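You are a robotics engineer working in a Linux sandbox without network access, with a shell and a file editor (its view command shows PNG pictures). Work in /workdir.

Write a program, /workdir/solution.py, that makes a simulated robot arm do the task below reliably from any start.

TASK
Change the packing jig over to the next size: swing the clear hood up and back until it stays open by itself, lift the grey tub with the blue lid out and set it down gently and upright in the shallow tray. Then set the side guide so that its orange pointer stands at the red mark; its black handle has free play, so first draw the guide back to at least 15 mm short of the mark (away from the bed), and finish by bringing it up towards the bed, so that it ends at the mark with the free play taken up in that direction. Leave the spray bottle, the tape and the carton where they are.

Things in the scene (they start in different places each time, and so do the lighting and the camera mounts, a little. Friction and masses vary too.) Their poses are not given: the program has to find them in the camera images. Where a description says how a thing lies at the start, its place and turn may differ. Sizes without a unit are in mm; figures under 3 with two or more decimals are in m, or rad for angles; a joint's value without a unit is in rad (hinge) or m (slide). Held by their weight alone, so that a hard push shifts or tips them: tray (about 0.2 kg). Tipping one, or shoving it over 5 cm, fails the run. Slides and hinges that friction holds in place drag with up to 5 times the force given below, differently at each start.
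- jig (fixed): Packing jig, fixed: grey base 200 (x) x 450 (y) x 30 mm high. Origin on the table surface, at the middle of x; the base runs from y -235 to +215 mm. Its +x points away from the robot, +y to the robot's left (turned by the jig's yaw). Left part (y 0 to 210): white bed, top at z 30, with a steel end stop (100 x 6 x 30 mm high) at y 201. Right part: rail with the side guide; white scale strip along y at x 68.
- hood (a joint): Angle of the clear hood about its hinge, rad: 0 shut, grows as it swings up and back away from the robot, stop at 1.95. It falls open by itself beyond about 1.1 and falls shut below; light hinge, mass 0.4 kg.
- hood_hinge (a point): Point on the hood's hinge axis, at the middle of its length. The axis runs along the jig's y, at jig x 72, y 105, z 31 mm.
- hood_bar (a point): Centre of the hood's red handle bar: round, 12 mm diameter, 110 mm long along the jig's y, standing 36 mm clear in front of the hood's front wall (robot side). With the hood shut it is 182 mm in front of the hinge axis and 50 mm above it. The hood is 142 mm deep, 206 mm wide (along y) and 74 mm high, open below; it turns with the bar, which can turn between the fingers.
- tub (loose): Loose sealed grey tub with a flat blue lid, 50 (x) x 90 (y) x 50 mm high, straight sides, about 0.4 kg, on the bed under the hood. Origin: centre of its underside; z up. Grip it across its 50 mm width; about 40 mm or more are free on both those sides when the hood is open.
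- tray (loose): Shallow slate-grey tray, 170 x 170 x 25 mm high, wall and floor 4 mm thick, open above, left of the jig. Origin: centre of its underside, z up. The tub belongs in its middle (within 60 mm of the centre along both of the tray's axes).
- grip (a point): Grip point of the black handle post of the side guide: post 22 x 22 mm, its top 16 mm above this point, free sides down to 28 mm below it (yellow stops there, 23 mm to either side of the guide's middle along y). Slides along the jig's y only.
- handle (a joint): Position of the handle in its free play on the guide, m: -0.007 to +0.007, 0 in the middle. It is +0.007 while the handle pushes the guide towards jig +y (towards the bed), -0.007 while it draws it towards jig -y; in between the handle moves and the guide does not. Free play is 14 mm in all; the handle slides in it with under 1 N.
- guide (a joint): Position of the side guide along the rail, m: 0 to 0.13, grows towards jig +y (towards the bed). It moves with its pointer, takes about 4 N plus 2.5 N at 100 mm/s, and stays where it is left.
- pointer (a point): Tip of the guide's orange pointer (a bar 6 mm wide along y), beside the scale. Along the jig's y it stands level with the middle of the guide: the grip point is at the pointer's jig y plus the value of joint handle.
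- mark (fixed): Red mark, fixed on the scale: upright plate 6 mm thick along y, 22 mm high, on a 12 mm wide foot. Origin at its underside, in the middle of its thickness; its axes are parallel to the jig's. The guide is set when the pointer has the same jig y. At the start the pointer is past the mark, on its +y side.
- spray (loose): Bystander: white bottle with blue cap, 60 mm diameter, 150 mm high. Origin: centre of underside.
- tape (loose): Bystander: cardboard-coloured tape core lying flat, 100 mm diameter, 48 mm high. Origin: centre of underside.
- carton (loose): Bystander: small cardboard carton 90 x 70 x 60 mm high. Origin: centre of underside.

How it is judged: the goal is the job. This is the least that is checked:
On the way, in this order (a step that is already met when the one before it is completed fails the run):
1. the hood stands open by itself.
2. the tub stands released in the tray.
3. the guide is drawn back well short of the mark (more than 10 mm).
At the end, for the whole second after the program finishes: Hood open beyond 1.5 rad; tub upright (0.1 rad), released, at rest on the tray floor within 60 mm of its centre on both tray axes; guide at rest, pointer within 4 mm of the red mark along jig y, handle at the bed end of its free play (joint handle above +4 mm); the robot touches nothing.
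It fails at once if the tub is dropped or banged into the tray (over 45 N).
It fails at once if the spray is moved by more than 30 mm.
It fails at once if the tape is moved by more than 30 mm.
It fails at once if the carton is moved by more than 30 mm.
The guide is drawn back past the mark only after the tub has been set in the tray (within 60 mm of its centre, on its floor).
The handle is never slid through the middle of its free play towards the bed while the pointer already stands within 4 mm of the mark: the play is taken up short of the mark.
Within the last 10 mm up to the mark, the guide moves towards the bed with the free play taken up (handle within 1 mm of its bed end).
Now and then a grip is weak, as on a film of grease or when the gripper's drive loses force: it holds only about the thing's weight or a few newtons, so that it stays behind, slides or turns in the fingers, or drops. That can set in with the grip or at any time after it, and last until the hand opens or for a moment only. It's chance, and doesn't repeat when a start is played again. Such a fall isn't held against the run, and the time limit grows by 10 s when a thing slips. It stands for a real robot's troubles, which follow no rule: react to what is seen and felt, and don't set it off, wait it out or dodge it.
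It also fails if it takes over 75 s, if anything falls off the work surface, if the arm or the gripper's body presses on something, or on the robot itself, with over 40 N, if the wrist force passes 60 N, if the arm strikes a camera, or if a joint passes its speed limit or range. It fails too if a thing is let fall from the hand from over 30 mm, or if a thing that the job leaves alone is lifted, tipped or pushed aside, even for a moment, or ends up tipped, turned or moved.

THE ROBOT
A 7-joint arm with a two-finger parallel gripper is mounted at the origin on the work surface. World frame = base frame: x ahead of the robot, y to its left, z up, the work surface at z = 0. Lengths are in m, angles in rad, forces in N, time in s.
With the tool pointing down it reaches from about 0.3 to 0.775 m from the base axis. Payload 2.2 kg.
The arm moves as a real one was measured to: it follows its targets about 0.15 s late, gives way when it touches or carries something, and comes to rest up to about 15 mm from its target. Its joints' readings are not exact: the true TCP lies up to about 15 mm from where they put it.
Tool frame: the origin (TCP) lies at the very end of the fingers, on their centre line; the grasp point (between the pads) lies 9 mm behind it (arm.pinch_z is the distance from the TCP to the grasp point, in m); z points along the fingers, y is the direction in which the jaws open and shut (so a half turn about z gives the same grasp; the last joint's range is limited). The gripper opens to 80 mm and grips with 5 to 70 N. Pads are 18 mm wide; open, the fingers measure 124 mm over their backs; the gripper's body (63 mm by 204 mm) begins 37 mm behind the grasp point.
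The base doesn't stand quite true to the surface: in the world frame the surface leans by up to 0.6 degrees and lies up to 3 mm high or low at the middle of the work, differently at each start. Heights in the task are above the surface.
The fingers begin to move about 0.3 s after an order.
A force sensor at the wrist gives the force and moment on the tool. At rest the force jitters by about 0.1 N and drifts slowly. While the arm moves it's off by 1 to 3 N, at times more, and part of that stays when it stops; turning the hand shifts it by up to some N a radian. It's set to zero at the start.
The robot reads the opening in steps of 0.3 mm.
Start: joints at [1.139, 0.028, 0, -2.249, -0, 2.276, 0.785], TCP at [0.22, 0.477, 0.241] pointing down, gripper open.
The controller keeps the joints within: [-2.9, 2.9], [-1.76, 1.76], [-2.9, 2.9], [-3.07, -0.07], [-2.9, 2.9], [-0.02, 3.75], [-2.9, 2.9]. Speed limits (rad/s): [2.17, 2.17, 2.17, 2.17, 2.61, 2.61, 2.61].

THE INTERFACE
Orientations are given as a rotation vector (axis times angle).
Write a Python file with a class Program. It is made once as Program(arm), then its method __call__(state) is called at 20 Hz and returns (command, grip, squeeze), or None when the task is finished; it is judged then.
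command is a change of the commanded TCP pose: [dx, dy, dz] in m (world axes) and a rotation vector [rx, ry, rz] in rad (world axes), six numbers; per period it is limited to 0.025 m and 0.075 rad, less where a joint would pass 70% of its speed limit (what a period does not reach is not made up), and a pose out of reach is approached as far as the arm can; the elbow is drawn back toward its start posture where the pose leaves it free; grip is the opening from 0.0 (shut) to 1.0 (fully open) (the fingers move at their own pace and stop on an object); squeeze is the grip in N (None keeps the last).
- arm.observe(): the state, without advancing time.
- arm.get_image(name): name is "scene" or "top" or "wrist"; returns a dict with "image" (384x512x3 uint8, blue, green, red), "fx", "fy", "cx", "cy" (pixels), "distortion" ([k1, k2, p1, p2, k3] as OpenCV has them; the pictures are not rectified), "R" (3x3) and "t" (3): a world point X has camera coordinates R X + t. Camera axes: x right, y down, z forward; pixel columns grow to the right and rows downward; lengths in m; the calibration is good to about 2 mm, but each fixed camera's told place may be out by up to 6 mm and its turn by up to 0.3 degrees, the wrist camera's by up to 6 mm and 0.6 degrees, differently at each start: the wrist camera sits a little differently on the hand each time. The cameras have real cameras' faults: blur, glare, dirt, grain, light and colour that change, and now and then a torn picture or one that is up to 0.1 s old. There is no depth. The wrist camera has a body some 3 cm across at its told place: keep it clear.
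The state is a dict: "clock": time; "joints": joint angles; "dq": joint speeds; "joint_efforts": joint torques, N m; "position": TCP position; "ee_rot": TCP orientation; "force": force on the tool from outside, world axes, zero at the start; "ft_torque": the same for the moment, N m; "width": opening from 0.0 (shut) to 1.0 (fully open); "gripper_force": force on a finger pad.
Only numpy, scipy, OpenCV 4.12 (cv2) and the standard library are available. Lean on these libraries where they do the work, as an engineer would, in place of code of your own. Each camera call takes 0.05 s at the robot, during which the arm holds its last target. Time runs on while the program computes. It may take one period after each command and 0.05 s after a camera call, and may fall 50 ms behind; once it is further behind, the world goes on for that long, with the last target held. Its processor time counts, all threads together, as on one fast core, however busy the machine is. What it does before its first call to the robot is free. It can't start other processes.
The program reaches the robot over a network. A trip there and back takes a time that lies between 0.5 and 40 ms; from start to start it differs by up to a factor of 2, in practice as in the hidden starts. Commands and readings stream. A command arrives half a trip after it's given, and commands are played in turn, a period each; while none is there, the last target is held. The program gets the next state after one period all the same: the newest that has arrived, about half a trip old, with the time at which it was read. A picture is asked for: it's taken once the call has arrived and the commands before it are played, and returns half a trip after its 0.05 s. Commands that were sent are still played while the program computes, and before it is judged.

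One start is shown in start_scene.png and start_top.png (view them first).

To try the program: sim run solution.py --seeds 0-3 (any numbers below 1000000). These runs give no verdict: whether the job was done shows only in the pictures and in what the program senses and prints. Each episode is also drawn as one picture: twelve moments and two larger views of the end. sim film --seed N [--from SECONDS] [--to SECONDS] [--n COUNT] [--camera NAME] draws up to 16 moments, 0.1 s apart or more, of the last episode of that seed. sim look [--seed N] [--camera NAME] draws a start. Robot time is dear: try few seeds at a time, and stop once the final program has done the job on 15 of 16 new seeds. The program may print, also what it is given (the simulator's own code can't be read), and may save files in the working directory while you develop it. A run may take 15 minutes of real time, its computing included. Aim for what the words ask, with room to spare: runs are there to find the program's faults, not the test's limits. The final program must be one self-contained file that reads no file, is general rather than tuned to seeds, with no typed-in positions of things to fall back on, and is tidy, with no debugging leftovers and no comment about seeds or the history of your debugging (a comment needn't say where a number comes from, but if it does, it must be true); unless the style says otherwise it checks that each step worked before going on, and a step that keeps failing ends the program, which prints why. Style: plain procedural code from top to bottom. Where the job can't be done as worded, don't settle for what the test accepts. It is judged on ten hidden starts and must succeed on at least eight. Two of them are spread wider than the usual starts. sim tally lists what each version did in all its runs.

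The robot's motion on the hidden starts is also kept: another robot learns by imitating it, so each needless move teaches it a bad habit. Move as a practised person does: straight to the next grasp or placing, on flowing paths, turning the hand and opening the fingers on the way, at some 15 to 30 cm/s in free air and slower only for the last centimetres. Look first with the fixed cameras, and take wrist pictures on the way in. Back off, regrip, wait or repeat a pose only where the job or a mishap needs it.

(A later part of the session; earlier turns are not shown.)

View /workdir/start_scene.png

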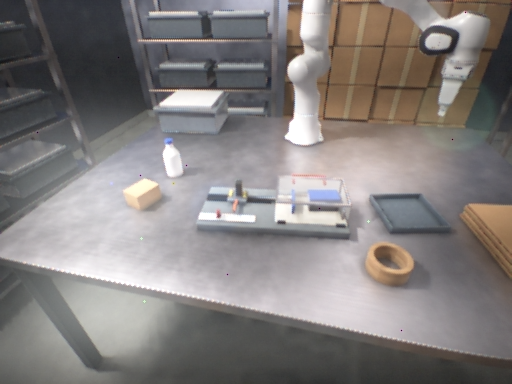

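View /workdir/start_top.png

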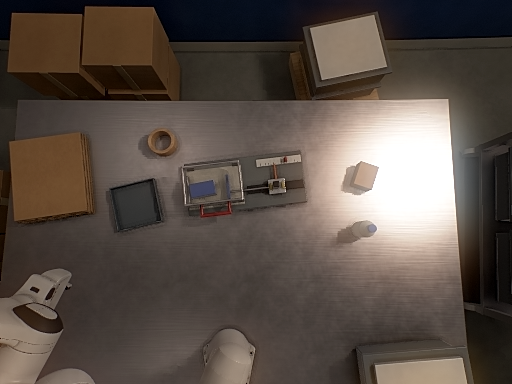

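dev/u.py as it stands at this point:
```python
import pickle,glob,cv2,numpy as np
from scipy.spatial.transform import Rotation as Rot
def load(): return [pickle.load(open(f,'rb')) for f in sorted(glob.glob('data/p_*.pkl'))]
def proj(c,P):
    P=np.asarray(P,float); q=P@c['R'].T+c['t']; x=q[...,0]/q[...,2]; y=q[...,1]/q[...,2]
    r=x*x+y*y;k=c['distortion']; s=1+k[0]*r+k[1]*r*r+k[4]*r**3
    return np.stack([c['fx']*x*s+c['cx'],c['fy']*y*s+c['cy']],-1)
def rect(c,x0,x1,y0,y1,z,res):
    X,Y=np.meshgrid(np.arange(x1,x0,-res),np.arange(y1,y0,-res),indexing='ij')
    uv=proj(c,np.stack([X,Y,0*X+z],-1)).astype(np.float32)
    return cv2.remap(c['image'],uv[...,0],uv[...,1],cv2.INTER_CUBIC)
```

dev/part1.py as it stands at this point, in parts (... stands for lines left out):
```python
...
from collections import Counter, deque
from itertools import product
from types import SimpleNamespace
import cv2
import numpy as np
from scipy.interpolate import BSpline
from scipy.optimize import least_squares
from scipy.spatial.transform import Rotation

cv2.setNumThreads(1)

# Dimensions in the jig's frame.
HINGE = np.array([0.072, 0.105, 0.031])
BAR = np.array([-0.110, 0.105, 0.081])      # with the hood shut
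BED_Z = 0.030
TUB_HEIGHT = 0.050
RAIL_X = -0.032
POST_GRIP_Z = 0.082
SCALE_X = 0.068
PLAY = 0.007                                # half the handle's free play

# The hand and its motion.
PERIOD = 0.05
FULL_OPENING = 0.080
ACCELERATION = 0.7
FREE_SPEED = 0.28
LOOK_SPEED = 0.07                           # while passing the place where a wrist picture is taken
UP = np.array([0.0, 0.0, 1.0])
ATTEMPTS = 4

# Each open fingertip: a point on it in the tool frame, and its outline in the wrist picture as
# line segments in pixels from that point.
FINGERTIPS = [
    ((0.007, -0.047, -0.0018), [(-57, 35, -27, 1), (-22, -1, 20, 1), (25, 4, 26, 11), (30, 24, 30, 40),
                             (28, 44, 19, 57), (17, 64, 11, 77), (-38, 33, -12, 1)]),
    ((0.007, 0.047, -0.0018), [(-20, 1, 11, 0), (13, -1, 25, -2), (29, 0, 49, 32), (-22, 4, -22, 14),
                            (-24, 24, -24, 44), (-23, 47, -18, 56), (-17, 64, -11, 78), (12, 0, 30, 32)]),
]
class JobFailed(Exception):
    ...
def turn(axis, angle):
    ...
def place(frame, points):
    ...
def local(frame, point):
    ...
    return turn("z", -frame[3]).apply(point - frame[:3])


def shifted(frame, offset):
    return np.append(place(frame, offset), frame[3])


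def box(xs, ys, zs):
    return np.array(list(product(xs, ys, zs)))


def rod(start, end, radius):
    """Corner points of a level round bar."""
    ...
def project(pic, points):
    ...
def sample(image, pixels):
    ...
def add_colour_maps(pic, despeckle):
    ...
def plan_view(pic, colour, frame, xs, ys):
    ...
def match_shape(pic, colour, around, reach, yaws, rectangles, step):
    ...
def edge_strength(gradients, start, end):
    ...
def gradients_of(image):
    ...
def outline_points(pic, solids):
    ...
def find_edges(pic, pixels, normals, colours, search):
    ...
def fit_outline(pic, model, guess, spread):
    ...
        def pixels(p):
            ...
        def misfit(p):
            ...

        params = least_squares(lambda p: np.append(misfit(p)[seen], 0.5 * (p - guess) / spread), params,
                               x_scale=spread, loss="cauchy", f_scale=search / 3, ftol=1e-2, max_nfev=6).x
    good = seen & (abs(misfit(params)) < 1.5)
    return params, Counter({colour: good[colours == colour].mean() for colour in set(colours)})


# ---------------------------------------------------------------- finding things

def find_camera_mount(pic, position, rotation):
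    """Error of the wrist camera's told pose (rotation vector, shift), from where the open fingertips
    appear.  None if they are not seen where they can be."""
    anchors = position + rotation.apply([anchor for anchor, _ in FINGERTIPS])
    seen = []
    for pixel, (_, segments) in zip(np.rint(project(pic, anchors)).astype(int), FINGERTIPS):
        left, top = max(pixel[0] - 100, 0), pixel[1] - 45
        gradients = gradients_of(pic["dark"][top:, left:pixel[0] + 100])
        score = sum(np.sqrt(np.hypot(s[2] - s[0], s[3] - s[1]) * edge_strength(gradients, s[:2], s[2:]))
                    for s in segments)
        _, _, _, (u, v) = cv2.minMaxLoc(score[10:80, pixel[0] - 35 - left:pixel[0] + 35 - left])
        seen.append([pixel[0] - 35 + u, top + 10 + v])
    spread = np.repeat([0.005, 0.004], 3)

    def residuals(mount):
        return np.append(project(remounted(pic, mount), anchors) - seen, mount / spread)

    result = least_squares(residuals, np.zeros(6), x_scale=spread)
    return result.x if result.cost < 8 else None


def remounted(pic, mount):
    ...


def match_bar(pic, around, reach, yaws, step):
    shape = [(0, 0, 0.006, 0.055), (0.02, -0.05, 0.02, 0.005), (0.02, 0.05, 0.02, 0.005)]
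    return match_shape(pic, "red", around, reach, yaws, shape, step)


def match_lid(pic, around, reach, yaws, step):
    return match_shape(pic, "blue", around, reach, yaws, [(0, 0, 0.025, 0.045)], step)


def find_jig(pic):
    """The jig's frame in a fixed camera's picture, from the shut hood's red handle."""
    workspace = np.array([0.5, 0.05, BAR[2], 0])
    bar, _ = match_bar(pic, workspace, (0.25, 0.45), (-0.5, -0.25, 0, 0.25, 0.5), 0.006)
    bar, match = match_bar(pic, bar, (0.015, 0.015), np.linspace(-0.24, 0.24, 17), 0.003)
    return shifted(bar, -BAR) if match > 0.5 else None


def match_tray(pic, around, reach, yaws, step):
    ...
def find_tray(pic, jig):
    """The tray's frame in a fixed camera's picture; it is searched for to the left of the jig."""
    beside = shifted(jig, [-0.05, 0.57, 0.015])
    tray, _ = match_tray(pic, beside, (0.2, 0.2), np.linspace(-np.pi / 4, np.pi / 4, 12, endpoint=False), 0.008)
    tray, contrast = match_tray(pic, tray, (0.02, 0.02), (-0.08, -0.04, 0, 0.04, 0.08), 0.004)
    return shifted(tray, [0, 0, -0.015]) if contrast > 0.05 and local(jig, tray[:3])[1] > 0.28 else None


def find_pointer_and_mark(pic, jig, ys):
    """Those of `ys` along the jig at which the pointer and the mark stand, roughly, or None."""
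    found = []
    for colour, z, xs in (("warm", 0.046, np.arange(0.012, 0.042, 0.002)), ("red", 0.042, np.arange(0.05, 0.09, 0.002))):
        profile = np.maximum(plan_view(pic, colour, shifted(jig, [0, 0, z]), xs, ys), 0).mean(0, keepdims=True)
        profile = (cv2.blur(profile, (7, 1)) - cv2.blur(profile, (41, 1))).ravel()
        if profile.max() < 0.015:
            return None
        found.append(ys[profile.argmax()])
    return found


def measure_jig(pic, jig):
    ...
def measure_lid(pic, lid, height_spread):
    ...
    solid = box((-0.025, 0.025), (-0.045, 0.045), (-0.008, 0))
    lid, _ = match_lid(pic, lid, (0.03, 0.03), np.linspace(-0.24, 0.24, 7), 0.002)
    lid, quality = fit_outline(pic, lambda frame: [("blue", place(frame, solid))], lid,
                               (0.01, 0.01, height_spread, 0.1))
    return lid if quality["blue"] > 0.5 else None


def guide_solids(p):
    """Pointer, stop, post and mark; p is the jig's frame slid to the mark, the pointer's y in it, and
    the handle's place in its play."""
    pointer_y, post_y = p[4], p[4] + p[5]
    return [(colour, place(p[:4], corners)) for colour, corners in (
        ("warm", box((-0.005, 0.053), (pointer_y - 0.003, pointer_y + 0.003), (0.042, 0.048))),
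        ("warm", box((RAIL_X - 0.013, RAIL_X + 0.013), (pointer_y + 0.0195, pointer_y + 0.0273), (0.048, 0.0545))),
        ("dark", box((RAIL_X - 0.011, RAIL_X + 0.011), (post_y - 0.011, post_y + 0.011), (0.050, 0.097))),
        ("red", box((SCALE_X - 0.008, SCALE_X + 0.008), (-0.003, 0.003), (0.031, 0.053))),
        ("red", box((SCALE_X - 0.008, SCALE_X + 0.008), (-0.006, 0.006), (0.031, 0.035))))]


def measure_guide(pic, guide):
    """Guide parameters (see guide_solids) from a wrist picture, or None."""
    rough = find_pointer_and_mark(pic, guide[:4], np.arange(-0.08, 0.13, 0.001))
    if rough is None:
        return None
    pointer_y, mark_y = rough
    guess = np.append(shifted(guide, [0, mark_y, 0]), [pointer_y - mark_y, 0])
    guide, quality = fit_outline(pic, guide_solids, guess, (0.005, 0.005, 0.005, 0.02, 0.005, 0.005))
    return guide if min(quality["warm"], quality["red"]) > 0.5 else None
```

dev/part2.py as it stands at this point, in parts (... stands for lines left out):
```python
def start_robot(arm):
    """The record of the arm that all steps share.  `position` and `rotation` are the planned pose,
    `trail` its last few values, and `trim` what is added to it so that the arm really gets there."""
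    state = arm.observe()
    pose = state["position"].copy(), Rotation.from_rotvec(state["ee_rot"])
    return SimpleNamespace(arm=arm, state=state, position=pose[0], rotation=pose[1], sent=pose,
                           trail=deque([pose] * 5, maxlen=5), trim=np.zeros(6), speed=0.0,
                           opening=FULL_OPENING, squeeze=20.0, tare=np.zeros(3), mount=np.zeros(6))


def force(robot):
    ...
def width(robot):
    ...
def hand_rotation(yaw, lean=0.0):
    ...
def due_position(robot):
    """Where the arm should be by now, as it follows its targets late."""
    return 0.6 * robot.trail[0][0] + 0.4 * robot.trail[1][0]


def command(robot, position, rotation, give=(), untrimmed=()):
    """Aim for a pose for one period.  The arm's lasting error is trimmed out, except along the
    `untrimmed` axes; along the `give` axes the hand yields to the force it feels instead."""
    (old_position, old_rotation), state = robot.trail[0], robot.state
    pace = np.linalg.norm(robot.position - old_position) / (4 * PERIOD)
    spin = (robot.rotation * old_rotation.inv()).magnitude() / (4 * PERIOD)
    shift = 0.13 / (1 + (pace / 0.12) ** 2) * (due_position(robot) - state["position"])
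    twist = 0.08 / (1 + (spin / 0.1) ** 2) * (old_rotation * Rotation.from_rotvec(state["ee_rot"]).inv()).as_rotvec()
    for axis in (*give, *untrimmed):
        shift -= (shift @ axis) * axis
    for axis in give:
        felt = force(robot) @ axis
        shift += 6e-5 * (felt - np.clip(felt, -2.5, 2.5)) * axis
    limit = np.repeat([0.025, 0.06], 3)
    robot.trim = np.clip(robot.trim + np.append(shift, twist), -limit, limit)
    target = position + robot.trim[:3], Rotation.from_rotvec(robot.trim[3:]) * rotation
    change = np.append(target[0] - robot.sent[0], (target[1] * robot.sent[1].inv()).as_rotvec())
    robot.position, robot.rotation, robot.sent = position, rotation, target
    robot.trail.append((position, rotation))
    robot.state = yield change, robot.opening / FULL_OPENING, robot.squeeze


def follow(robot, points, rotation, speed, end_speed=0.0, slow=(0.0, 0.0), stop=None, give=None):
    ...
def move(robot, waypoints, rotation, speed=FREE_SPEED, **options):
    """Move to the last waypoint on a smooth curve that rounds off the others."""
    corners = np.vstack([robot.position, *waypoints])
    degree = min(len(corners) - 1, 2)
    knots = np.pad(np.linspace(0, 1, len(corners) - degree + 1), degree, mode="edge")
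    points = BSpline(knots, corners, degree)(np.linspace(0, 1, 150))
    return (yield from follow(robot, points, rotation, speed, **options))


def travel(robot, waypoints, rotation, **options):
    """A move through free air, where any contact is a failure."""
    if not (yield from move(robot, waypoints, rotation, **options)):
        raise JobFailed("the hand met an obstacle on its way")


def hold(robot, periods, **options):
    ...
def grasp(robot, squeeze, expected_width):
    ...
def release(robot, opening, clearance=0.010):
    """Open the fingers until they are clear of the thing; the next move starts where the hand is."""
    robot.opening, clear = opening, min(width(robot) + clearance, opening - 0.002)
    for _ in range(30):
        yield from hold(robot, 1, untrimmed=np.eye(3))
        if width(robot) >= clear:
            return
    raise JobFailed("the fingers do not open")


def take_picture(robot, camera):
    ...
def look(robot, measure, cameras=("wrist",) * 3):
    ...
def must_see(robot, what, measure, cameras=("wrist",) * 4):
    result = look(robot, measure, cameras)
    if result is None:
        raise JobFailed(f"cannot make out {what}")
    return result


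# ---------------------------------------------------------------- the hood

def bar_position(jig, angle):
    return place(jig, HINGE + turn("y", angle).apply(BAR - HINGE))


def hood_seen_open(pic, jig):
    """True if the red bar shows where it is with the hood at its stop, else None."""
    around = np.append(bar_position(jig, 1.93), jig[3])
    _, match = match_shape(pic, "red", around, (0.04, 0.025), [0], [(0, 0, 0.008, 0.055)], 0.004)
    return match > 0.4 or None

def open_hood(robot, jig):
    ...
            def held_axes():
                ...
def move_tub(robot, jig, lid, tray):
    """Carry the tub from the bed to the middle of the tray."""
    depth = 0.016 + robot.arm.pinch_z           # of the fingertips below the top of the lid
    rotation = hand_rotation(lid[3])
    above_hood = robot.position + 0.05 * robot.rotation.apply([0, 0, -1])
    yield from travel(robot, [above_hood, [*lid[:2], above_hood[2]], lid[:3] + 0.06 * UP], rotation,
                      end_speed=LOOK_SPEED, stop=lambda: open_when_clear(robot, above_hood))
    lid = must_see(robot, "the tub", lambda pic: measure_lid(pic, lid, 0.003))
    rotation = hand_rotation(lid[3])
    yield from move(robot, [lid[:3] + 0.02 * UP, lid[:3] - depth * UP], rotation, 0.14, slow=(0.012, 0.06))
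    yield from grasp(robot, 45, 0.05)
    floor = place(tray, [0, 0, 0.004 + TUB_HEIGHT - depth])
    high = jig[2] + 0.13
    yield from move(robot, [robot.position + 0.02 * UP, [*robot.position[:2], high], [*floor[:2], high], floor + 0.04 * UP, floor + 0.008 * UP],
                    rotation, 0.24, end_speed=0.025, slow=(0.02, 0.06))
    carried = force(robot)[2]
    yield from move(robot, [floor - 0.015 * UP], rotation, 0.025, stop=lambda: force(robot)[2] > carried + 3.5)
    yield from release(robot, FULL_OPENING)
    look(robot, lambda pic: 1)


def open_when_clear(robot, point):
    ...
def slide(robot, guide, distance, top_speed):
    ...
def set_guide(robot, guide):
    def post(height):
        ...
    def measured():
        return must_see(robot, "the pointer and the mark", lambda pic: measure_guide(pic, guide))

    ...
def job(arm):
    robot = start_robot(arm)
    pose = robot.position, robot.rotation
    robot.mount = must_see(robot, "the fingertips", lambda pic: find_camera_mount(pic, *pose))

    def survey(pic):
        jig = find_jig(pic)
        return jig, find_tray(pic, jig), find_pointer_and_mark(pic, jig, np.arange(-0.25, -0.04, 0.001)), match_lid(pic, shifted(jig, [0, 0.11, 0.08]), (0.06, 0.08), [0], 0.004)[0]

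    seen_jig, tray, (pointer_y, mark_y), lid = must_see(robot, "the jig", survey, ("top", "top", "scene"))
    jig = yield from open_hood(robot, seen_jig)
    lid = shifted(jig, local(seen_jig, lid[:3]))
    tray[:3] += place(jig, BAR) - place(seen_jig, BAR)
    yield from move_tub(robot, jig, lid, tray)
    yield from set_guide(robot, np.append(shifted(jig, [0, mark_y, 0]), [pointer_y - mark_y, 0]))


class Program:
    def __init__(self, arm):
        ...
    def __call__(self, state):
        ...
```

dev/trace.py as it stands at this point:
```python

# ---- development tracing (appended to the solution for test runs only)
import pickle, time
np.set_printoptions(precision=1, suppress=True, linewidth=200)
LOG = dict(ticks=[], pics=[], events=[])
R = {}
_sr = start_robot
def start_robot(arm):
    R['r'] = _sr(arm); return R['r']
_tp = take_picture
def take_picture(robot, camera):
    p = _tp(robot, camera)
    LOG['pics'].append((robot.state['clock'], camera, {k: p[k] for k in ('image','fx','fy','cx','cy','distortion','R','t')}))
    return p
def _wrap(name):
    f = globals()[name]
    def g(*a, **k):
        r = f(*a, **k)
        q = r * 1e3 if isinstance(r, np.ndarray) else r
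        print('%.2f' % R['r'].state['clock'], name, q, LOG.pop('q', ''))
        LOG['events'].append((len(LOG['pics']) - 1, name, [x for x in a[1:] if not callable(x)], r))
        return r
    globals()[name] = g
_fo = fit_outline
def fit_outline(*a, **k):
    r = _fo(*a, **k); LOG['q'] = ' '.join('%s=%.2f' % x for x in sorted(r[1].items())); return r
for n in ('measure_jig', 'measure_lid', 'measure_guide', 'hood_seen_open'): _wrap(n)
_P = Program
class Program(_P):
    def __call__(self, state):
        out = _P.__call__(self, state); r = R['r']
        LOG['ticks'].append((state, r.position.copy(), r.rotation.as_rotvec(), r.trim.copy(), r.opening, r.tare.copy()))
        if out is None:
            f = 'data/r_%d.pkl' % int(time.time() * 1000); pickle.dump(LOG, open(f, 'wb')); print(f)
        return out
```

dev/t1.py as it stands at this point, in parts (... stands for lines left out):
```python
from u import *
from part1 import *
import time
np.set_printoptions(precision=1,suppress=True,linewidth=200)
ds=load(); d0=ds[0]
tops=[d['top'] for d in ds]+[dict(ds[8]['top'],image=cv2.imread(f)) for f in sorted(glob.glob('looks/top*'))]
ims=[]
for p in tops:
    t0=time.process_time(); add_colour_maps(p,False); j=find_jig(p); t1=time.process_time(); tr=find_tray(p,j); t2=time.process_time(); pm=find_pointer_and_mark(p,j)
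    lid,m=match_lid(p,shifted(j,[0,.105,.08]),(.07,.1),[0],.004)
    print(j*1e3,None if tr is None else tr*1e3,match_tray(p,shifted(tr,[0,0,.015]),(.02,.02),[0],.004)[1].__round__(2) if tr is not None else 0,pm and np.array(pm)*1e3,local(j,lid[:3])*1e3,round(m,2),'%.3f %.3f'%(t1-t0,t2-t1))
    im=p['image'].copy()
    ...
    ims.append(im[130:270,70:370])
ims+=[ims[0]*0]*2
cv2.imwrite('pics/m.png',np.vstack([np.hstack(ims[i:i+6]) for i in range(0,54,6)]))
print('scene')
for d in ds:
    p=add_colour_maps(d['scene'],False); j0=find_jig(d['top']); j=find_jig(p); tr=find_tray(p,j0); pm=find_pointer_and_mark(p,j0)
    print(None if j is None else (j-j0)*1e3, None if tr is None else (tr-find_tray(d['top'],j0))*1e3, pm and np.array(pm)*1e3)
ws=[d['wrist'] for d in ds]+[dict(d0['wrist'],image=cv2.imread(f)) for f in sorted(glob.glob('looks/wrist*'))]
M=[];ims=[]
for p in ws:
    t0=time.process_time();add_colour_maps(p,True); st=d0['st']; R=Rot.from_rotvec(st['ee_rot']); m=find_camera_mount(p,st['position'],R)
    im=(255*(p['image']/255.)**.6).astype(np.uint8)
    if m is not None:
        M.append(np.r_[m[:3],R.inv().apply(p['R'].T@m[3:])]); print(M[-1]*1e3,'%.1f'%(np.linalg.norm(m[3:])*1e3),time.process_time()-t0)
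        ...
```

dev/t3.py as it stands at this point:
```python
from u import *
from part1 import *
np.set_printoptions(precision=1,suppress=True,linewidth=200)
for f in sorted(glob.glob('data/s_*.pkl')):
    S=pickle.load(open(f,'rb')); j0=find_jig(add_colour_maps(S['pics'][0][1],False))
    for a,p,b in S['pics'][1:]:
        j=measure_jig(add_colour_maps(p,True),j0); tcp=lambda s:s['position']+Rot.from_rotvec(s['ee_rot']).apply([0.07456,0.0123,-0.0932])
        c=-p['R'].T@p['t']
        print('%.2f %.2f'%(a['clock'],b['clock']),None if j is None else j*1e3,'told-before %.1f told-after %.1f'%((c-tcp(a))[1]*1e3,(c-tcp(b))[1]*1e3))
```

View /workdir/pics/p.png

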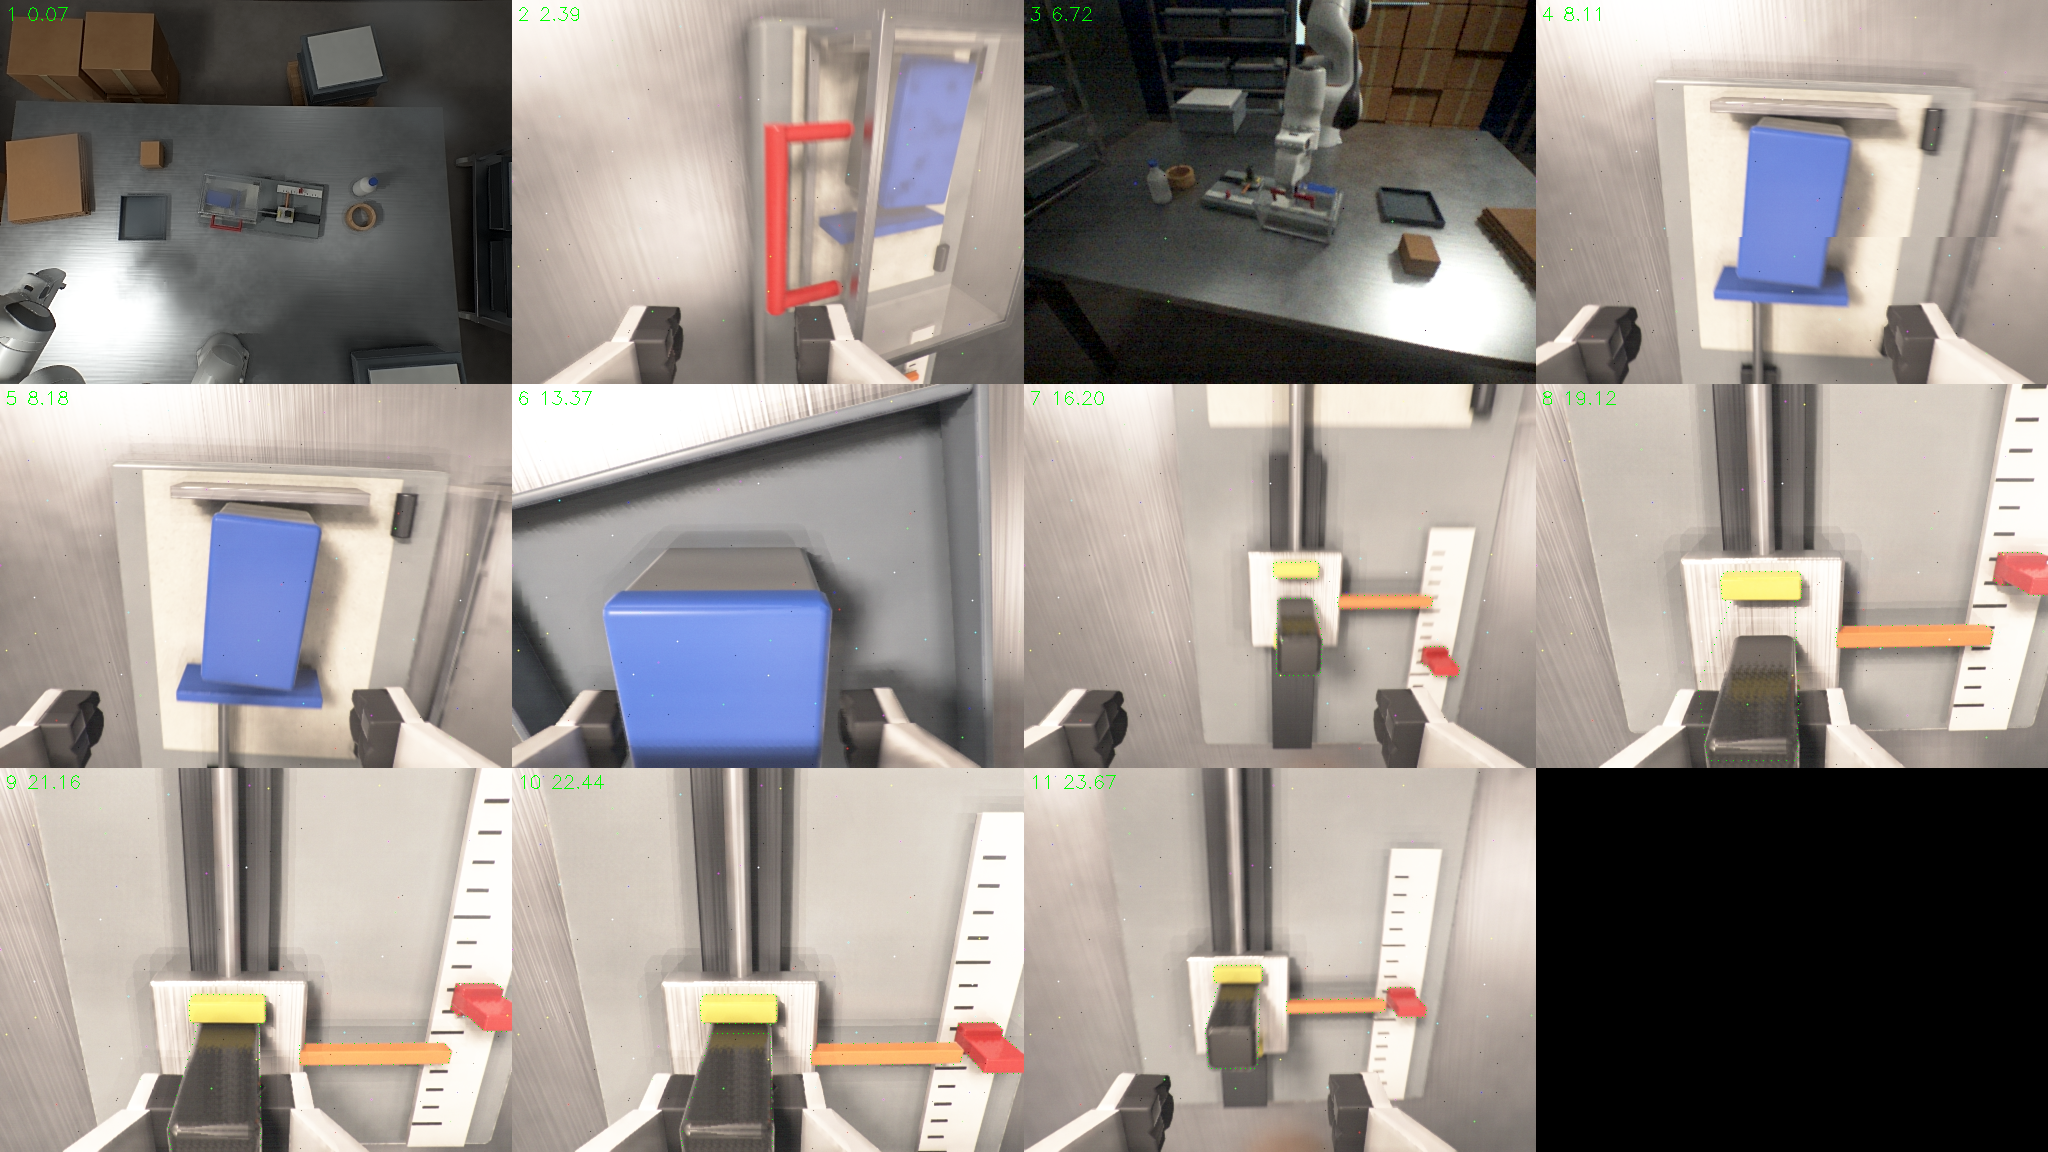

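```bash
cd /workdir; python3 - <<'E'
s=open('dev/part1.py').read()
a=s.index('def find_camera_mount'); 
head=s[:a]
body=s[a:]
# keep the finders up to find_jig / tray; rewrite the rest
b=body.index('def find_pointer_and_mark')
keep=body[:b]
keep=keep.replace('''def find_camera_mount(pic, position, rotation):
    """Error of the wrist camera's told pose (rotation vector, shift), from where the open fingertips
    appear.  None if they are not seen where they can be."""''','''def find_camera_mount(pic, position, rotation):
    """Error of the wrist camera's told pose (rotation vector, shift), from where the open fingertips
    appear with the hand at this pose."""''').replace("return result.x if result.cost < 8 else None","return result.x, 1 - result.cost / 25")
keep=keep.replace("return shifted(bar, -BAR) if match > 0.5 else None","return shifted(bar, -BAR), match")
keep=keep.replace("return shifted(tray, [0, 0, -0.015]) if contrast > 0.05 and local(jig, tray[:3])[1] > 0.28 else None","return shifted(tray, [0, 0, -0.015]), contrast / 0.12 if local(jig, tray[:3])[1] > 0.28 else 0.0")
head=head.replace('''# ---------------------------------------------------------------- finding things
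''','''# ---------------------------------------------------------------- finding things
# Each find_ and measure_ function returns its result and a confidence, which is near 1 if all is clear.
''')
rest='''def find_lid(pic, around, reach, yaws):
    """A level lid's frame, searched for on the plane of `around`."""
    return match_shape(pic, "blue", around, reach, yaws, [(0, 0, 0.025, 0.045)], 0.004)


def find_bottle_cap(pic, tray):
    """The spray bottle's cap, if it stands behind the tray."""
    behind = np.array([tray[0] + 0.15, tray[1], tray[2] + 0.145, 0])
    return match_shape(pic, "blue", behind, (0.06, 0.09), [0], [(0, 0, 0.015, 0.015)], 0.004)


def find_open_hood(pic, jig):
    """The red bar, searched for where it is with the hood at its stop."""
    around = np.append(bar_position(jig, 1.93), jig[3])
    bar, match = match_shape(pic, "red", around, (0.04, 0.025), [0], [(0, 0, 0.008, 0.055)], 0.004)
    return bar, match / 0.7


def find_guide(pic, jig, ys, play=0.0):
    """Rough guide parameters (see guide_solids), with pointer and mark at two of `ys` along the jig."""
    peaks = []
    for colour, z, xs in (("warm", 0.046, (0.012, 0.042)), ("red", 0.042, (0.05, 0.09))):
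        view = plan_view(pic, colour, shifted(jig, [0, 0, z]), np.arange(*xs, 0.002), ys)
        profile = np.maximum(view, 0).mean(0, keepdims=True)
        profile = (cv2.blur(profile, (7, 1)) - cv2.blur(profile, (41, 1))).ravel()
        peaks.append((ys[profile.argmax()], profile.max()))
    (pointer_y, mark_y), heights = zip(*peaks)
    return np.append(shifted(jig, [0, mark_y, 0]), [pointer_y - mark_y, play]), min(heights) / 0.03


def measure_jig(pic, jig):
    """The jig's frame from a wrist picture of the shut hood's handle."""
    rods = [rod((0, -0.055, 0), (0, 0.055, 0), 0.006),
            rod((0, -0.05, 0), (0.04, -0.05, 0), 0.005), rod((0, 0.05, 0), (0.04, 0.05, 0), 0.005)]
    bar, _ = match_bar(pic, shifted(jig, BAR), (0.04, 0.04), (-0.05, 0, 0.05), 0.002)
    bar, fitted = fit_outline(pic, lambda frame: [("red", place(frame, corners)) for corners in rods], bar,
                              (0.01, 0.01, 0.015, 0.05))
    return shifted(bar, -BAR), fitted["red"] - 0.1


def tub_attitude(tub):
    """A tub is the frame of its centre followed by its tilts about its own x and y."""
    return Rotation.from_euler("ZXY", tub[3:])


def lid_solid(tub):
    return [("blue", tub[:3] + tub_attitude(tub).apply(box((-0.025, 0.025), (-0.045, 0.045), (0.017, 0.025))))]


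def tub_under(lid, tilt=0.0):
    tub = np.append(lid, [tilt, 0])
    tub[:3] -= tub_attitude(tub).apply(TUB_HEIGHT / 2 * UP)
    return tub


def measure_tub(pic, tub, tilt_spread):
    """The tub from a wrist picture, if it stands about level and about where it is expected."""
    lid, _ = find_lid(pic, shifted(tub, TUB_HEIGHT / 2 * UP), (0.03, 0.03), np.linspace(-0.24, 0.24, 7))
    tub, fitted = fit_outline(pic, lid_solid, tub_under(lid), (0.01, 0.01, 0.003, 0.1, tilt_spread, tilt_spread))
    return tub, fitted["blue"] + 0.05


def measure_fallen_tub(pic, around):
    """The tub from a wrist picture, however it is turned and tipped along its length."""
    lid, _ = find_lid(pic, around, (0.08, 0.12), np.linspace(-1.5, 1.5, 21))
    fits = [fit_outline(pic, lid_solid, tub_under(np.append(lid[:3], yaw), tilt), (0.02, 0.02, 0.02, 0.2, 0.3, 0.1))
            for yaw, tilt in ((lid[3], 0), (lid[3], 0.45), (lid[3], -0.45), (around[3], -0.9), (around[3], -1.5))]
    tub, fitted = max(fits, key=lambda fit: fit[1]["blue"])
    return tub, fitted["blue"] if abs(tub[2] - around[2] + 0.02) < 0.045 else 0.0


'''+body[body.index('def guide_solids'):body.index('def measure_guide')]+'''def measure_guide(pic, guide):
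    """Guide parameters from a wrist picture."""
    guess, _ = find_guide(pic, guide[:4], np.arange(-0.07, 0.13, 0.001), guide[5])
    guide, fitted = fit_outline(pic, guide_solids, guess, (0.005, 0.005, 0.005, 0.02, 0.005, 0.005))
    guide[5] = np.clip(guide[5], -PLAY, PLAY)
    return guide, min(fitted["warm"], fitted["red"])
'''
keep=keep.replace('''def match_lid(pic, around, reach, yaws, step):
    return match_shape(pic, "blue", around, reach, yaws, [(0, 0, 0.025, 0.045)], step)


''','')
rest=rest.replace('''    """Pointer, stop, post and mark; p is the jig's frame slid to the mark, the pointer's y in it, and
    the handle's place in its play."""''','''    """Pointer, yellow stop, post and mark.  The guide parameters p are the jig's frame slid along to the
    mark, the pointer's y in that frame, and the handle's place in its play."""''')
head=head.replace('''def box(xs''','''def bar_position(jig, angle):
    return place(jig, HINGE + turn("y", angle).apply(BAR - HINGE))


def box(xs''')
open('dev/part1.py','w').write(head+keep+rest)
E
cat > dev/part2.py <<'E'


# ---------------------------------------------------------------- driving the arm
# Whatever takes robot time is a generator: it yields one command a period and is sent the new state.

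def start_robot(arm):
    """The record of the arm that all steps share.

    `position`, `rotation` and `speed` are as planned, `trail` holds the last few planned poses, and
    `trim` is what is added to the plan, giving `sent`, so that the arm really gets there.
    """
    state = arm.observe()
    pose = state["position"].copy(), Rotation.from_rotvec(state["ee_rot"])
    return SimpleNamespace(arm=arm, state=state, position=pose[0], rotation=pose[1], speed=0.0,
                           trail=deque([pose] * 5, maxlen=5), trim=np.zeros(6), sent=pose, true_speed=0.0,
                           opening=FULL_OPENING, squeeze=20.0, tare=np.zeros(3), mount=np.zeros(6))


def force(robot):
    return robot.state["force"] - robot.tare


def width(robot):
    return robot.state["width"] * FULL_OPENING


def hand_rotation(yaw, lean=0.0, tilt=0.0):
    """Fingers down, jaws along the x of a frame with this yaw, camera on its +y side.  `lean` swings the
    fingertips towards its +x, `tilt` towards its +y."""
    return Rotation.from_euler("ZXY", [yaw, tilt, -lean]) * turn("z", np.pi / 2) * turn("x", np.pi)


def due_position(robot):
    """Where the arm should be by now, as it follows its targets late."""
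    return 0.6 * robot.trail[0][0] + 0.4 * robot.trail[1][0]


def command(robot, position, rotation, give=(), untrimmed=()):
    """Aim for a pose for one period.

    The arm's offset is trimmed out while it is slow, except along the `untrimmed` axes; along the `give`
    axes the hand yields to the force it feels instead.
    """
    (old_position, old_rotation), state = robot.trail[0], robot.state
    speed = max(np.linalg.norm(position - old_position) / (5 * PERIOD), robot.true_speed)
    spin = (rotation * old_rotation.inv()).magnitude() / (5 * PERIOD)
    calm = 1 / (1 + (speed / 0.05) ** 2 + (spin / 0.1) ** 2)
    shift = 0.12 * calm * (due_position(robot) - state["position"]) - 0.08 * (1 - calm) ** 8 * robot.trim[:3]
    twist = 0.08 * calm * (old_rotation * Rotation.from_rotvec(state["ee_rot"]).inv()).as_rotvec()
    for axis in (*give, *untrimmed):
        shift -= (shift @ axis) * axis
    for axis in give:
        felt = force(robot) @ axis
        shift += 6e-5 * (felt - np.clip(felt, -2.5, 2.5)) * axis
    limit = np.repeat([0.025, 0.05], 3)
    robot.trim = np.clip(robot.trim + np.append(shift, twist), -limit, limit)
    target = position + robot.trim[:3], Rotation.from_rotvec(robot.trim[3:]) * rotation
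    change = np.append(target[0] - robot.sent[0], (target[1] * robot.sent[1].inv()).as_rotvec())
    robot.position, robot.rotation, robot.sent = position, rotation, target
    robot.trail.append((position, rotation))
    robot.state = yield change, robot.opening / FULL_OPENING, robot.squeeze
    robot.true_speed = np.linalg.norm(robot.state["position"] - state["position"]) / PERIOD


def follow(robot, points, rotation, speed, end_speed=0.0, slow=(0.0, 0.0), opening=None, give=None,
           stop=None, max_force=15.0):
    """Run along a dense path, turning the hand to `rotation` on the way.

    `slow` is (distance, speed) for the last stretch, `opening` is ordered once the hand has left what it
    held, and `give` returns the axes to yield along.  False if `stop` or a contact ended the move early.
    """
    gaps = np.maximum(np.linalg.norm(np.diff(points, axis=0), axis=1), 1e-7)
    run = np.append(0, np.cumsum(gaps))
    heading = np.diff(points, axis=0) / gaps[:, None]
    bend = np.pad(np.linalg.norm(np.diff(heading, axis=0), axis=1) / gaps[1:], 1)
    start, twist = robot.rotation, (rotation * robot.rotation.inv()).as_rotvec()
    speed = min(speed, 0.6 * run[-1] / (np.linalg.norm(twist) + 1e-6))
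    limit = np.minimum(speed, np.sqrt(1.5 * ACCELERATION / (bend + 1e-6)))
    limit[run > run[-1] - slow[0]] = min(slow[1], speed)
    limit[0], limit[-1] = min(robot.speed, speed), min(end_speed, speed)
    pace = np.sqrt((limit[:, None] ** 2 + 2 * ACCELERATION * abs(run - run[:, None])).min(0))
    clock = np.append(0, np.cumsum(2 * gaps / (pace[1:] + pace[:-1])))
    robot.speed = 0.0
    for now in np.linspace(0, clock[-1], int(clock[-1] / PERIOD) + 2)[1:]:
        gone = np.interp(now, clock, run)
        if opening is not None and gone > 0.04:
            robot.opening = opening
        share = min(gone / (0.9 * run[-1]), 1)
        position = np.array([np.interp(now, clock, coordinate) for coordinate in points.T])
        facing = Rotation.from_rotvec(twist * share ** 2 * (3 - 2 * share)) * start
        yield from command(robot, position, facing, give() if give else ())
        if stop and stop():
            return False
        if np.linalg.norm(force(robot)) > max_force and force(robot) @ (position - due_position(robot)) < 0:
            yield from glide(robot, robot.state["position"] - robot.position)
            return False
    robot.speed = pace[-1]
    return True


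def move(robot, waypoints, rotation, speed=FREE_SPEED, **options):
    """Move to the last waypoint on a smooth curve that rounds off the others."""
    corners = np.vstack([robot.position, *waypoints])
    degree = min(len(corners) - 1, 2)
    knots = np.pad(np.linspace(0, 1, len(corners) - degree + 1), degree, mode="edge")
    points = BSpline(knots, corners, degree)(np.linspace(0, 1, 150))
    return (yield from follow(robot, points, rotation, speed, **options))


def travel(robot, waypoints, rotation, **options):
    """A move through free air, where a contact is a failure."""
    if not (yield from move(robot, waypoints, rotation, max_force=22.0, **options)):
        raise JobFailed("the hand met an obstacle on its way")


def glide(robot, offset, periods=5):
    """Shift the target evenly, to take the load off the arm."""
    for _ in range(periods):
        yield from command(robot, robot.position + offset / periods, robot.rotation, untrimmed=np.eye(3))


def hold(robot, periods, **options):
    robot.speed = 0.0
    for _ in range(periods):
        yield from command(robot, robot.position, robot.rotation, **options)


def grasp(robot, squeeze, expected_width):
    """Close the fingers on a thing.  True if they stop at its width."""
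    robot.opening, robot.squeeze = 0.0, squeeze
    widths = [width(robot)] * 2
    yield from hold(robot, 7)
    robot.tare = robot.state["force"].copy()
    while len(widths) < 30 and (widths[-2] - widths[-1] > 0.0005 or widths[0] - widths[-1] < 0.004):
        yield from hold(robot, 1, give=[robot.rotation.apply([0, 1, 0])])
        widths.append(width(robot))
    return abs(width(robot) - expected_width) < 0.005


def release(robot, opening, clear_width):
    """Open the fingers, and wait only until they have passed `clear_width`."""
    robot.opening, robot.squeeze = opening, 20.0
    for _ in range(40):
        if width(robot) >= clear_width:
            return
        yield from hold(robot, 1, untrimmed=np.eye(3))
    raise JobFailed("the fingers do not open")


def take_picture(robot, camera):
    pic = add_colour_maps(robot.arm.get_image(camera), despeckle=camera == "wrist")
    return remounted(pic, robot.mount) if camera == "wrist" else pic


def look(robot, measure, cameras=("wrist",) * 3, at_hand=None):
    """Apply `measure` to new pictures until one is clear; failing that take the best, if it is passable.

    `at_hand` is a picture to try first.  Returns None if nothing can be made out.
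    """
    best, best_confidence = None, 0.45
    for camera in ([None] if at_hand else []) + list(cameras):
        result, confidence = measure(take_picture(robot, camera) if camera else at_hand)
        if confidence > best_confidence:
            best, best_confidence = result, confidence
        if confidence > 0.72:
            break
    clock, robot.state = robot.state["clock"], robot.arm.observe()
    robot.trail.extend([robot.trail[-1]] * round((robot.state["clock"] - clock) / PERIOD))
    return best


def must_see(robot, what, *args, **options):
    result = look(robot, *args, **options)
    if result is None:
        raise JobFailed(f"cannot make out {what}")
    return result


# ---------------------------------------------------------------- the hood

def swing_hood(robot, jig):
    """From just above the bar: take it and carry it round the hinge to just short of the stop."""
    rotation = hand_rotation(jig[3], HOOD_LEAN)
    forward = rotation.apply(UP)
    tip = robot.arm.pinch_z * forward
    bar = place(jig, BAR)
    if not (yield from move(robot, [bar - 0.03 * forward, bar + tip], rotation, 0.12, slow=(0.012, 0.05))):
        return
    if not (yield from grasp(robot, 25.0, 0.012)):
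        return

    def hinge_axes():
        spoke = robot.state["position"] - tip - place(jig, HINGE)
        return spoke / np.linalg.norm(spoke), turn("z", jig[3]).apply([0, 1, 0])

    arc = np.array([bar_position(jig, angle) + tip for angle in np.linspace(0, 1.88, 100)])
    yield from follow(robot, arc, rotation, 0.18, slow=(0.015, 0.07), give=hinge_axes,
                      stop=lambda: width(robot) < 0.006, max_force=35.0)


def open_hood(robot, jig):
    """Open the hood.  Returns the jig's frame as the wrist camera measured it."""
    rotation = hand_rotation(jig[3], HOOD_LEAN)
    back = rotation.apply(-UP)
    robot.opening = opening = 0.036
    way_in = place(jig, BAR) + 0.13 * back
    for _ in range(ATTEMPTS):
        yield from travel(robot, [way_in, place(jig, BAR) + 0.06 * back], rotation, end_speed=LOOK_SPEED)
        measured = look(robot, lambda pic: measure_jig(pic, jig))
        if measured is not None:
            jig = measured
            yield from swing_hood(robot, jig)
            yield from release(robot, opening, 0.022)
        if look(robot, lambda pic: find_open_hood(pic, jig), ("scene", "top")) is not None:
            return jig
        print("The hood is not open: going for its bar again.")
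        way_in = robot.position + 0.04 * back
    raise JobFailed("the hood does not stay open, or its bar cannot be made out")


# ---------------------------------------------------------------- the tub

def stands_in_tray(tub, tray):
    if tub is None:
        return False
    x, y, z = local(tray, tub[:3])
    return max(abs(x), abs(y)) < 0.048 and abs(z - TRAY_FLOOR - TUB_HEIGHT / 2) < 0.009 and max(abs(tub[4:])) < 0.12


def carry_tub(robot, jig, tub, spot):
    """From just above the tub: take it and set it down level at `spot` on the tray's floor.

    A tipped tub is taken with the hand tilted half as far, and set down with it tilted the other way.
    Returns the tub as it should now stand, or None if it was missed or lost.
    """
    tilt = tub[4] / 2
    rotation = hand_rotation(tub[3], tilt=tilt)
    back = rotation.apply(-UP)
    from_centre = max(0.009, 0.025 * np.cos(tilt) + 0.045 * abs(np.sin(tilt)) - 0.025) - robot.arm.pinch_z
    tip = tub[:3] + from_centre * back
    if not (yield from move(robot, [tip + 0.05 * back, tip], rotation, 0.14, slow=(0.012, 0.06))):
        return None
    if not (yield from grasp(robot, 45.0, 0.050)):
        return None

    def lost():
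        return width(robot) < 0.044

    def landed():
        return force(robot)[2] > 2.5 and np.linalg.norm(robot.state["position"] - tip) < 0.05

    rotation = hand_rotation(jig[3], tilt=-tilt)
    centre = spot + TUB_HEIGHT / 2 * UP
    tip = centre + from_centre * rotation.apply(-UP)
    high = jig[2] + 0.13                        # clears the end stop, and the hand's body the bottle
    waypoints = [robot.position + 0.02 * UP, [*robot.position[:2], high], [*tip[:2], high], tip + 0.04 * UP,
                 tip + 0.006 * UP]
    if (yield from move(robot, waypoints, rotation, 0.24, end_speed=0.035, slow=(0.02, 0.06),
                        stop=lambda: lost() or landed(), max_force=25.0)):
        yield from move(robot, [tip - 0.02 * UP], rotation, 0.035, stop=lambda: lost() or force(robot)[2] > 0.5)
    if lost():
        return None
    if np.linalg.norm(robot.state["position"] - tip) > 0.05:
        raise JobFailed("the tub met an obstacle on its way to the tray")
    return np.append(centre, [jig[3], 0, 0])


def look_for_tub(robot, jig):
    """After a mishap: rise and find the tub below the hand, or else with a fixed camera's help."""
    rotation = hand_rotation(jig[3])
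    high = jig[2] + 0.16
    around = np.array([*robot.state["position"][:2], jig[2] + 0.065, jig[3]])
    yield from travel(robot, [robot.position + 0.03 * robot.rotation.apply(-UP), [*around[:2], high]], rotation)
    tub = look(robot, lambda pic: measure_fallen_tub(pic, around), ("wrist",) * 2)
    if tub is None:
        area = shifted(jig, [-0.05, 0.35, 0.065])
        lid = must_see(robot, "the tub", lambda pic: find_lid(pic, area, (0.15, 0.25), np.linspace(-1.5, 1.5, 11)),
                       ("top", "scene"))
        around[:2] = lid[:2]
        yield from travel(robot, [[*around[:2], high]], rotation)
        tub = must_see(robot, "how the tub lies", lambda pic: measure_fallen_tub(pic, around))
    if abs(tub[5]) > 0.5:
        raise JobFailed("the tub has fallen on its side")
    return tub


def move_tub(robot, jig, tub, tray, spot):
    """Move the tub from the bed to `spot` in the tray."""
    clear_of_hood = robot.position + 0.05 * robot.rotation.apply(-UP)
    yield from travel(robot, [clear_of_hood, [*tub[:2], clear_of_hood[2]], tub[:3] + 0.085 * UP],
                      hand_rotation(tub[3]), end_speed=LOOK_SPEED, opening=FULL_OPENING)
    tub = must_see(robot, "the tub", lambda pic: measure_tub(pic, tub, 0.001))
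    for _ in range(ATTEMPTS):
        placed = yield from carry_tub(robot, jig, tub, spot)
        yield from release(robot, FULL_OPENING, 0.058)
        if placed is not None and stands_in_tray(look(robot, lambda pic: measure_tub(pic, placed, 0.05)), tray):
            return
        print("The tub is not seen standing in the tray: looking for it.")
        tub = yield from look_for_tub(robot, jig)
        if stands_in_tray(tub, tray):
            return
    raise JobFailed("the tub does not get into the tray")


# ---------------------------------------------------------------- the guide

def slide(robot, guide, pointer_y, top_speed, sag=0.0, tolerance=0.0005):
    """Move the held handle along the rail until the pointer should stand at `pointer_y`.

    The arm gives way under the guide's drag, so this goes by where the hand really is; `sag` is how far
    it is expected to give.  False if the handle is lost or jams.
    """
    direction = np.sign(pointer_y - guide[4])
    across, along = turn("z", guide[3]).apply([[1, 0, 0], [0, direction, 0]])
    goal = robot.state["position"] @ along + direction * (pointer_y - guide[4] - guide[5]) + PLAY
    speed = 0.0
    for _ in range(120):
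        left = goal - robot.state["position"] @ along
        if width(robot) < 0.017 or np.linalg.norm(force(robot)) > 45:
            return False
        if left < tolerance:
            return True
        under_way = (robot.position - due_position(robot)) @ along
        given = (robot.sent[0] - robot.state["position"]) @ along - under_way
        to_order = left - under_way + max(sag - given, 0)
        speed = np.clip(4 * to_order + 0.002, 0, min(top_speed, speed + 0.5 * ACCELERATION * PERIOD))
        yield from command(robot, robot.position + speed * PERIOD * along, robot.rotation,
                           give=(across, UP), untrimmed=[along])
    return False


def look_at_held_guide(robot, guide, play):
    """The guide while the hand holds its handle at one end of the play.  None if the grip has slipped."""
    guide = look(robot, lambda pic: measure_guide(pic, np.append(guide[:5], play)))
    if guide is None or abs(local(guide, robot.state["position"])[1] - guide[4] - play) > 0.010:
        return None
    return np.append(guide[:5], play)


def bring_to_mark(robot, guide):
    """With the handle held: draw the guide back, then push it up to the mark."""
    if guide[4] > -DRAW_BACK + 0.003:
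        if not (yield from slide(robot, guide, -DRAW_BACK, 0.08, tolerance=0.002)):
            return False
        guide = look_at_held_guide(robot, guide, -PLAY)
        if guide is None or guide[4] > -0.017:
            return False
    sag = 0.8 * np.linalg.norm((robot.sent[0] - robot.state["position"])[:2])
    for top_speed in (0.07, 0.02, 0.02):
        if not (yield from slide(robot, guide, -0.0003, top_speed, sag)):
            return False
        guide, sag = look_at_held_guide(robot, guide, PLAY), 0.0
        if guide is None:
            return False
        if guide[4] > -0.0015:
            break
    return True


def set_guide(robot, guide):
    """Set the side guide to the mark, with its play taken up towards the bed."""
    def post(height):
        return place(guide, [RAIL_X, guide[4] + guide[5], POST_GRIP_Z - robot.arm.pinch_z + height])

    def measured():
        return must_see(robot, "the pointer and the mark", lambda pic: measure_guide(pic, guide))

    opening, high = 0.05, guide[2] + 0.17
    yield from travel(robot, [robot.position + 0.02 * UP, [*robot.position[:2], high], [*post(0)[:2], high], post(0.06)],
                      hand_rotation(guide[3]), end_speed=LOOK_SPEED, opening=opening)
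    guide = measured()
    along = turn("z", guide[3]).apply([0, 1, 0])
    for _ in range(ATTEMPTS):
        pushed = ((yield from move(robot, [post(0.04), post(0)], hand_rotation(guide[3]), 0.12, slow=(0.012, 0.06)))
                  and (yield from grasp(robot, 70.0, 0.022))
                  and (yield from bring_to_mark(robot, guide)))
        robot.opening = opening
        yield from glide(robot, 0.7 * ((robot.state["position"] - robot.sent[0]) @ along) * along)
        yield from release(robot, opening, 0.034)
        if pushed:
            guide[4:] = 0.0, PLAY
        yield from travel(robot, [robot.position + 0.05 * UP] + ([] if pushed else [post(0.06)]), robot.rotation)
        guide = measured()
        if pushed and abs(guide[4]) < 0.0028 and guide[5] > 0.003:
            print(f"Done: the pointer is {guide[4] * 1000:+.1f} mm from the mark.")
            return
        print("The guide is not set: taking its handle again.")
    raise JobFailed("the guide does not come to stand at the mark")


# ---------------------------------------------------------------- the job

def job(arm):
    robot = start_robot(arm)
    robot.mount = must_see(robot, "the fingertips", lambda pic: find_camera_mount(pic, *robot.sent))

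    fixed = dict(cameras=("top", "scene"), at_hand=take_picture(robot, "top"))
    seen_jig = must_see(robot, "the jig", find_jig, **fixed)
    tray = must_see(robot, "the tray", lambda pic: find_tray(pic, seen_jig), **fixed)
    bed = shifted(seen_jig, [0, 0.11, BED_Z + TUB_HEIGHT])
    lid = must_see(robot, "the tub", lambda pic: find_lid(pic, bed, (0.06, 0.07), (-0.12, 0, 0.12)), **fixed)
    guide = must_see(robot, "the guide", lambda pic: find_guide(pic, seen_jig, np.arange(-0.23, -0.06, 0.001)), **fixed)
    spot = place(tray, TRAY_FLOOR * UP)
    cap, confidence = find_bottle_cap(fixed["at_hand"], tray)
    if confidence > 0.6:
        spot[0] -= np.clip(0.165 - (cap[0] - spot[0]), 0, 0.03)     # room for the hand's body

    jig = yield from open_hood(robot, seen_jig)

    # Carry what the fixed camera saw over to where the hand finds things.
    offset = place(jig, BAR) - place(seen_jig, BAR)
    tub = tub_under(lid + np.append(offset, 0))
    tray[:3] += offset
    guide[:4] = shifted(jig, local(seen_jig, guide[:3]))

    yield from move_tub(robot, jig, tub, tray, spot + offset)
    yield from set_guide(robot, guide)


class Program:
    def __init__(self, arm):
        self.steps = job(arm)
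        self.started = False

    def __call__(self, state):
        try:
            if self.started:
                return self.steps.send(state)
            self.started = True
            return next(self.steps)
        except StopIteration:
            return None
        except JobFailed as reason:
            print(f"Stopped: {reason}.")
            return None
E
python3 - <<'E'
s=open('/workdir/dev/part1.py').read()
s=s.replace('''PLAY = 0.007                                # half the handle's free play
''','''PLAY = 0.007                                # half the handle's free play
TRAY_FLOOR = 0.004
''').replace('''ATTEMPTS = 4
''','''HOOD_LEAN = 0.35                            # keeps the hand off the hood, and the end of the swing in reach
DRAW_BACK = 0.024                           # how far short of the mark the guide is drawn
ATTEMPTS = 4
''').replace('# Dimensions in the jig\'s frame.','# Dimensions of the things; places on the jig are in its frame.')
open('/workdir/dev/part1.py','w').write(s)
s=open('/workdir/dev/trace.py').read()
s=s.replace("q = r * 1e3 if isinstance(r, np.ndarray) else r","q = '%s c=%.2f' % (r[0] * 1e3, r[1])").replace("if not callable(x)], r))","if not callable(x)], r[0]))")
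s=s.replace("('measure_jig', 'measure_lid', 'measure_guide', 'hood_seen_open')","('measure_jig', 'measure_tub', 'measure_fallen_tub', 'measure_guide', 'find_open_hood')")
s=s.replace("_P = Program","""_gr = grasp
def grasp(robot, *a):
    n = len(LOG['ticks']); ok = yield from _gr(robot, *a); T = LOG['ticks'][n:]
    i = next((i for i, t in enumerate(T) if t[0]['gripper_force'] > 0), len(T)) - 2
    print('%.2f grasp' % robot.state['clock'], ok, 'err', (T[i][0]['position'] - T[i][1]) * 1e3, 'F', force(robot), 'w %.1f' % (width(robot) * 1e3))
    return ok
_P = Program""")
open('/workdir/dev/trace.py','w').write(s)
E
cat > dev/mk.sh <<'E'
cd /workdir; cat dev/part1.py dev/part2.py > solution.py; cat solution.py dev/trace.py > dev/run.py
E
sh dev/mk.sh
cat > dev/t1.py <<'E'
from u import *
from part1 import *
ds=load(); d0=ds[0]
tops=[d['top'] for d in ds]+[dict(ds[8]['top'],image=cv2.imread(f)) for f in sorted(glob.glob('looks/top*'))]
np.set_printoptions(precision=2,suppress=True,linewidth=200)
C=[]
for p in tops:
    add_colour_maps(p,False); j,c=find_jig(p); tr,c2=find_tray(p,j); cap,c3=find_bottle_cap(p,tr)
    C.append([c,c2,find_lid(p,shifted(j,[0,.11,.08]),(.06,.07),(-.12,0,.12))[1],find_guide(p,j,np.arange(-.23,-.06,.001))[1],find_open_hood(p,j)[1]])
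    if c3>.3: print('cap',round(c3,2),cap[:2]-tr[:2])
print(np.min(C,0),np.median(C,0),np.max(C,0))
print('scene: open-hood confidence with the hood shut',np.array([find_open_hood(add_colour_maps(d['scene'],False),find_jig(d['top'])[0])[1] for d in ds]))
ws=[d['wrist'] for d in ds]+[dict(d0['wrist'],image=cv2.imread(f)) for f in sorted(glob.glob('looks/wrist*'))]
st=d0['st']; print(np.sort([find_camera_mount(add_colour_maps(p,True),st['position'],Rot.from_rotvec(st['ee_rot']))[1] for p in ws])[:5])
for f in sorted(glob.glob('data/s_*.pkl')):
    S=pickle.load(open(f,'rb')); j0=find_jig(add_colour_maps(S['pics'][0][1],False))[0]
    print([(round(j[2]*1e3),round(float(c),2)) for j,c in (measure_jig(add_colour_maps(p,True),j0) for a,p,b in S['pics'][1:]) if c<.85 or j[2]<.005])
E
python3 dev/t1.py
```

```text
cap 0.82 [ 0.21 -0.09]
cap 0.43 [ 0.21 -0.09]
cap 0.35 [0.19 0.06]
cap 0.93 [ 0.19 -0.06]
cap 0.36 [ 0.09 -0.08]
cap 0.49 [ 0.19 -0.08]
cap 0.39 [ 0.16 -0.06]
[0.83 1.02 0.88 1.37 0.  ] [0.88 1.72 0.95 3.26 0.07] [0.92 2.5  0.98 5.16 0.45]
scene: open-hood confidence with the hood shut [0.11 0.54 0.22 0.47 0.36 0.11 0.43 0.12 0.17 0.18 0.17 0.16]
[0.91 0.91 0.92 0.93 0.93]
[(6, 0.84), (6, 0.83), (6, 0.84), (6, 0.84), (6, 0.82), (6, 0.81), (6, 0.82), (6, 0.83), (6, 0.84), (6, 0.82), (6, 0.82), (7, 0.85), (6, 0.83), (6, 0.83), (7, 0.84), (7, 0.81), (7, 0.85), (6, 0.84), (6, 0.84), (7, 0.83), (7, 0.82), (7, 0.82), (7, 0.82), (7, 0.83), (7, 0.83), (3, 0.85), (7, 0.8), (7, 0.84), (7, 0.83), (7, 0.83), (7, 0.83), (7, 0.81), (7, 0.82)]
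[(2, 0.89), (4, 0.89)]
```

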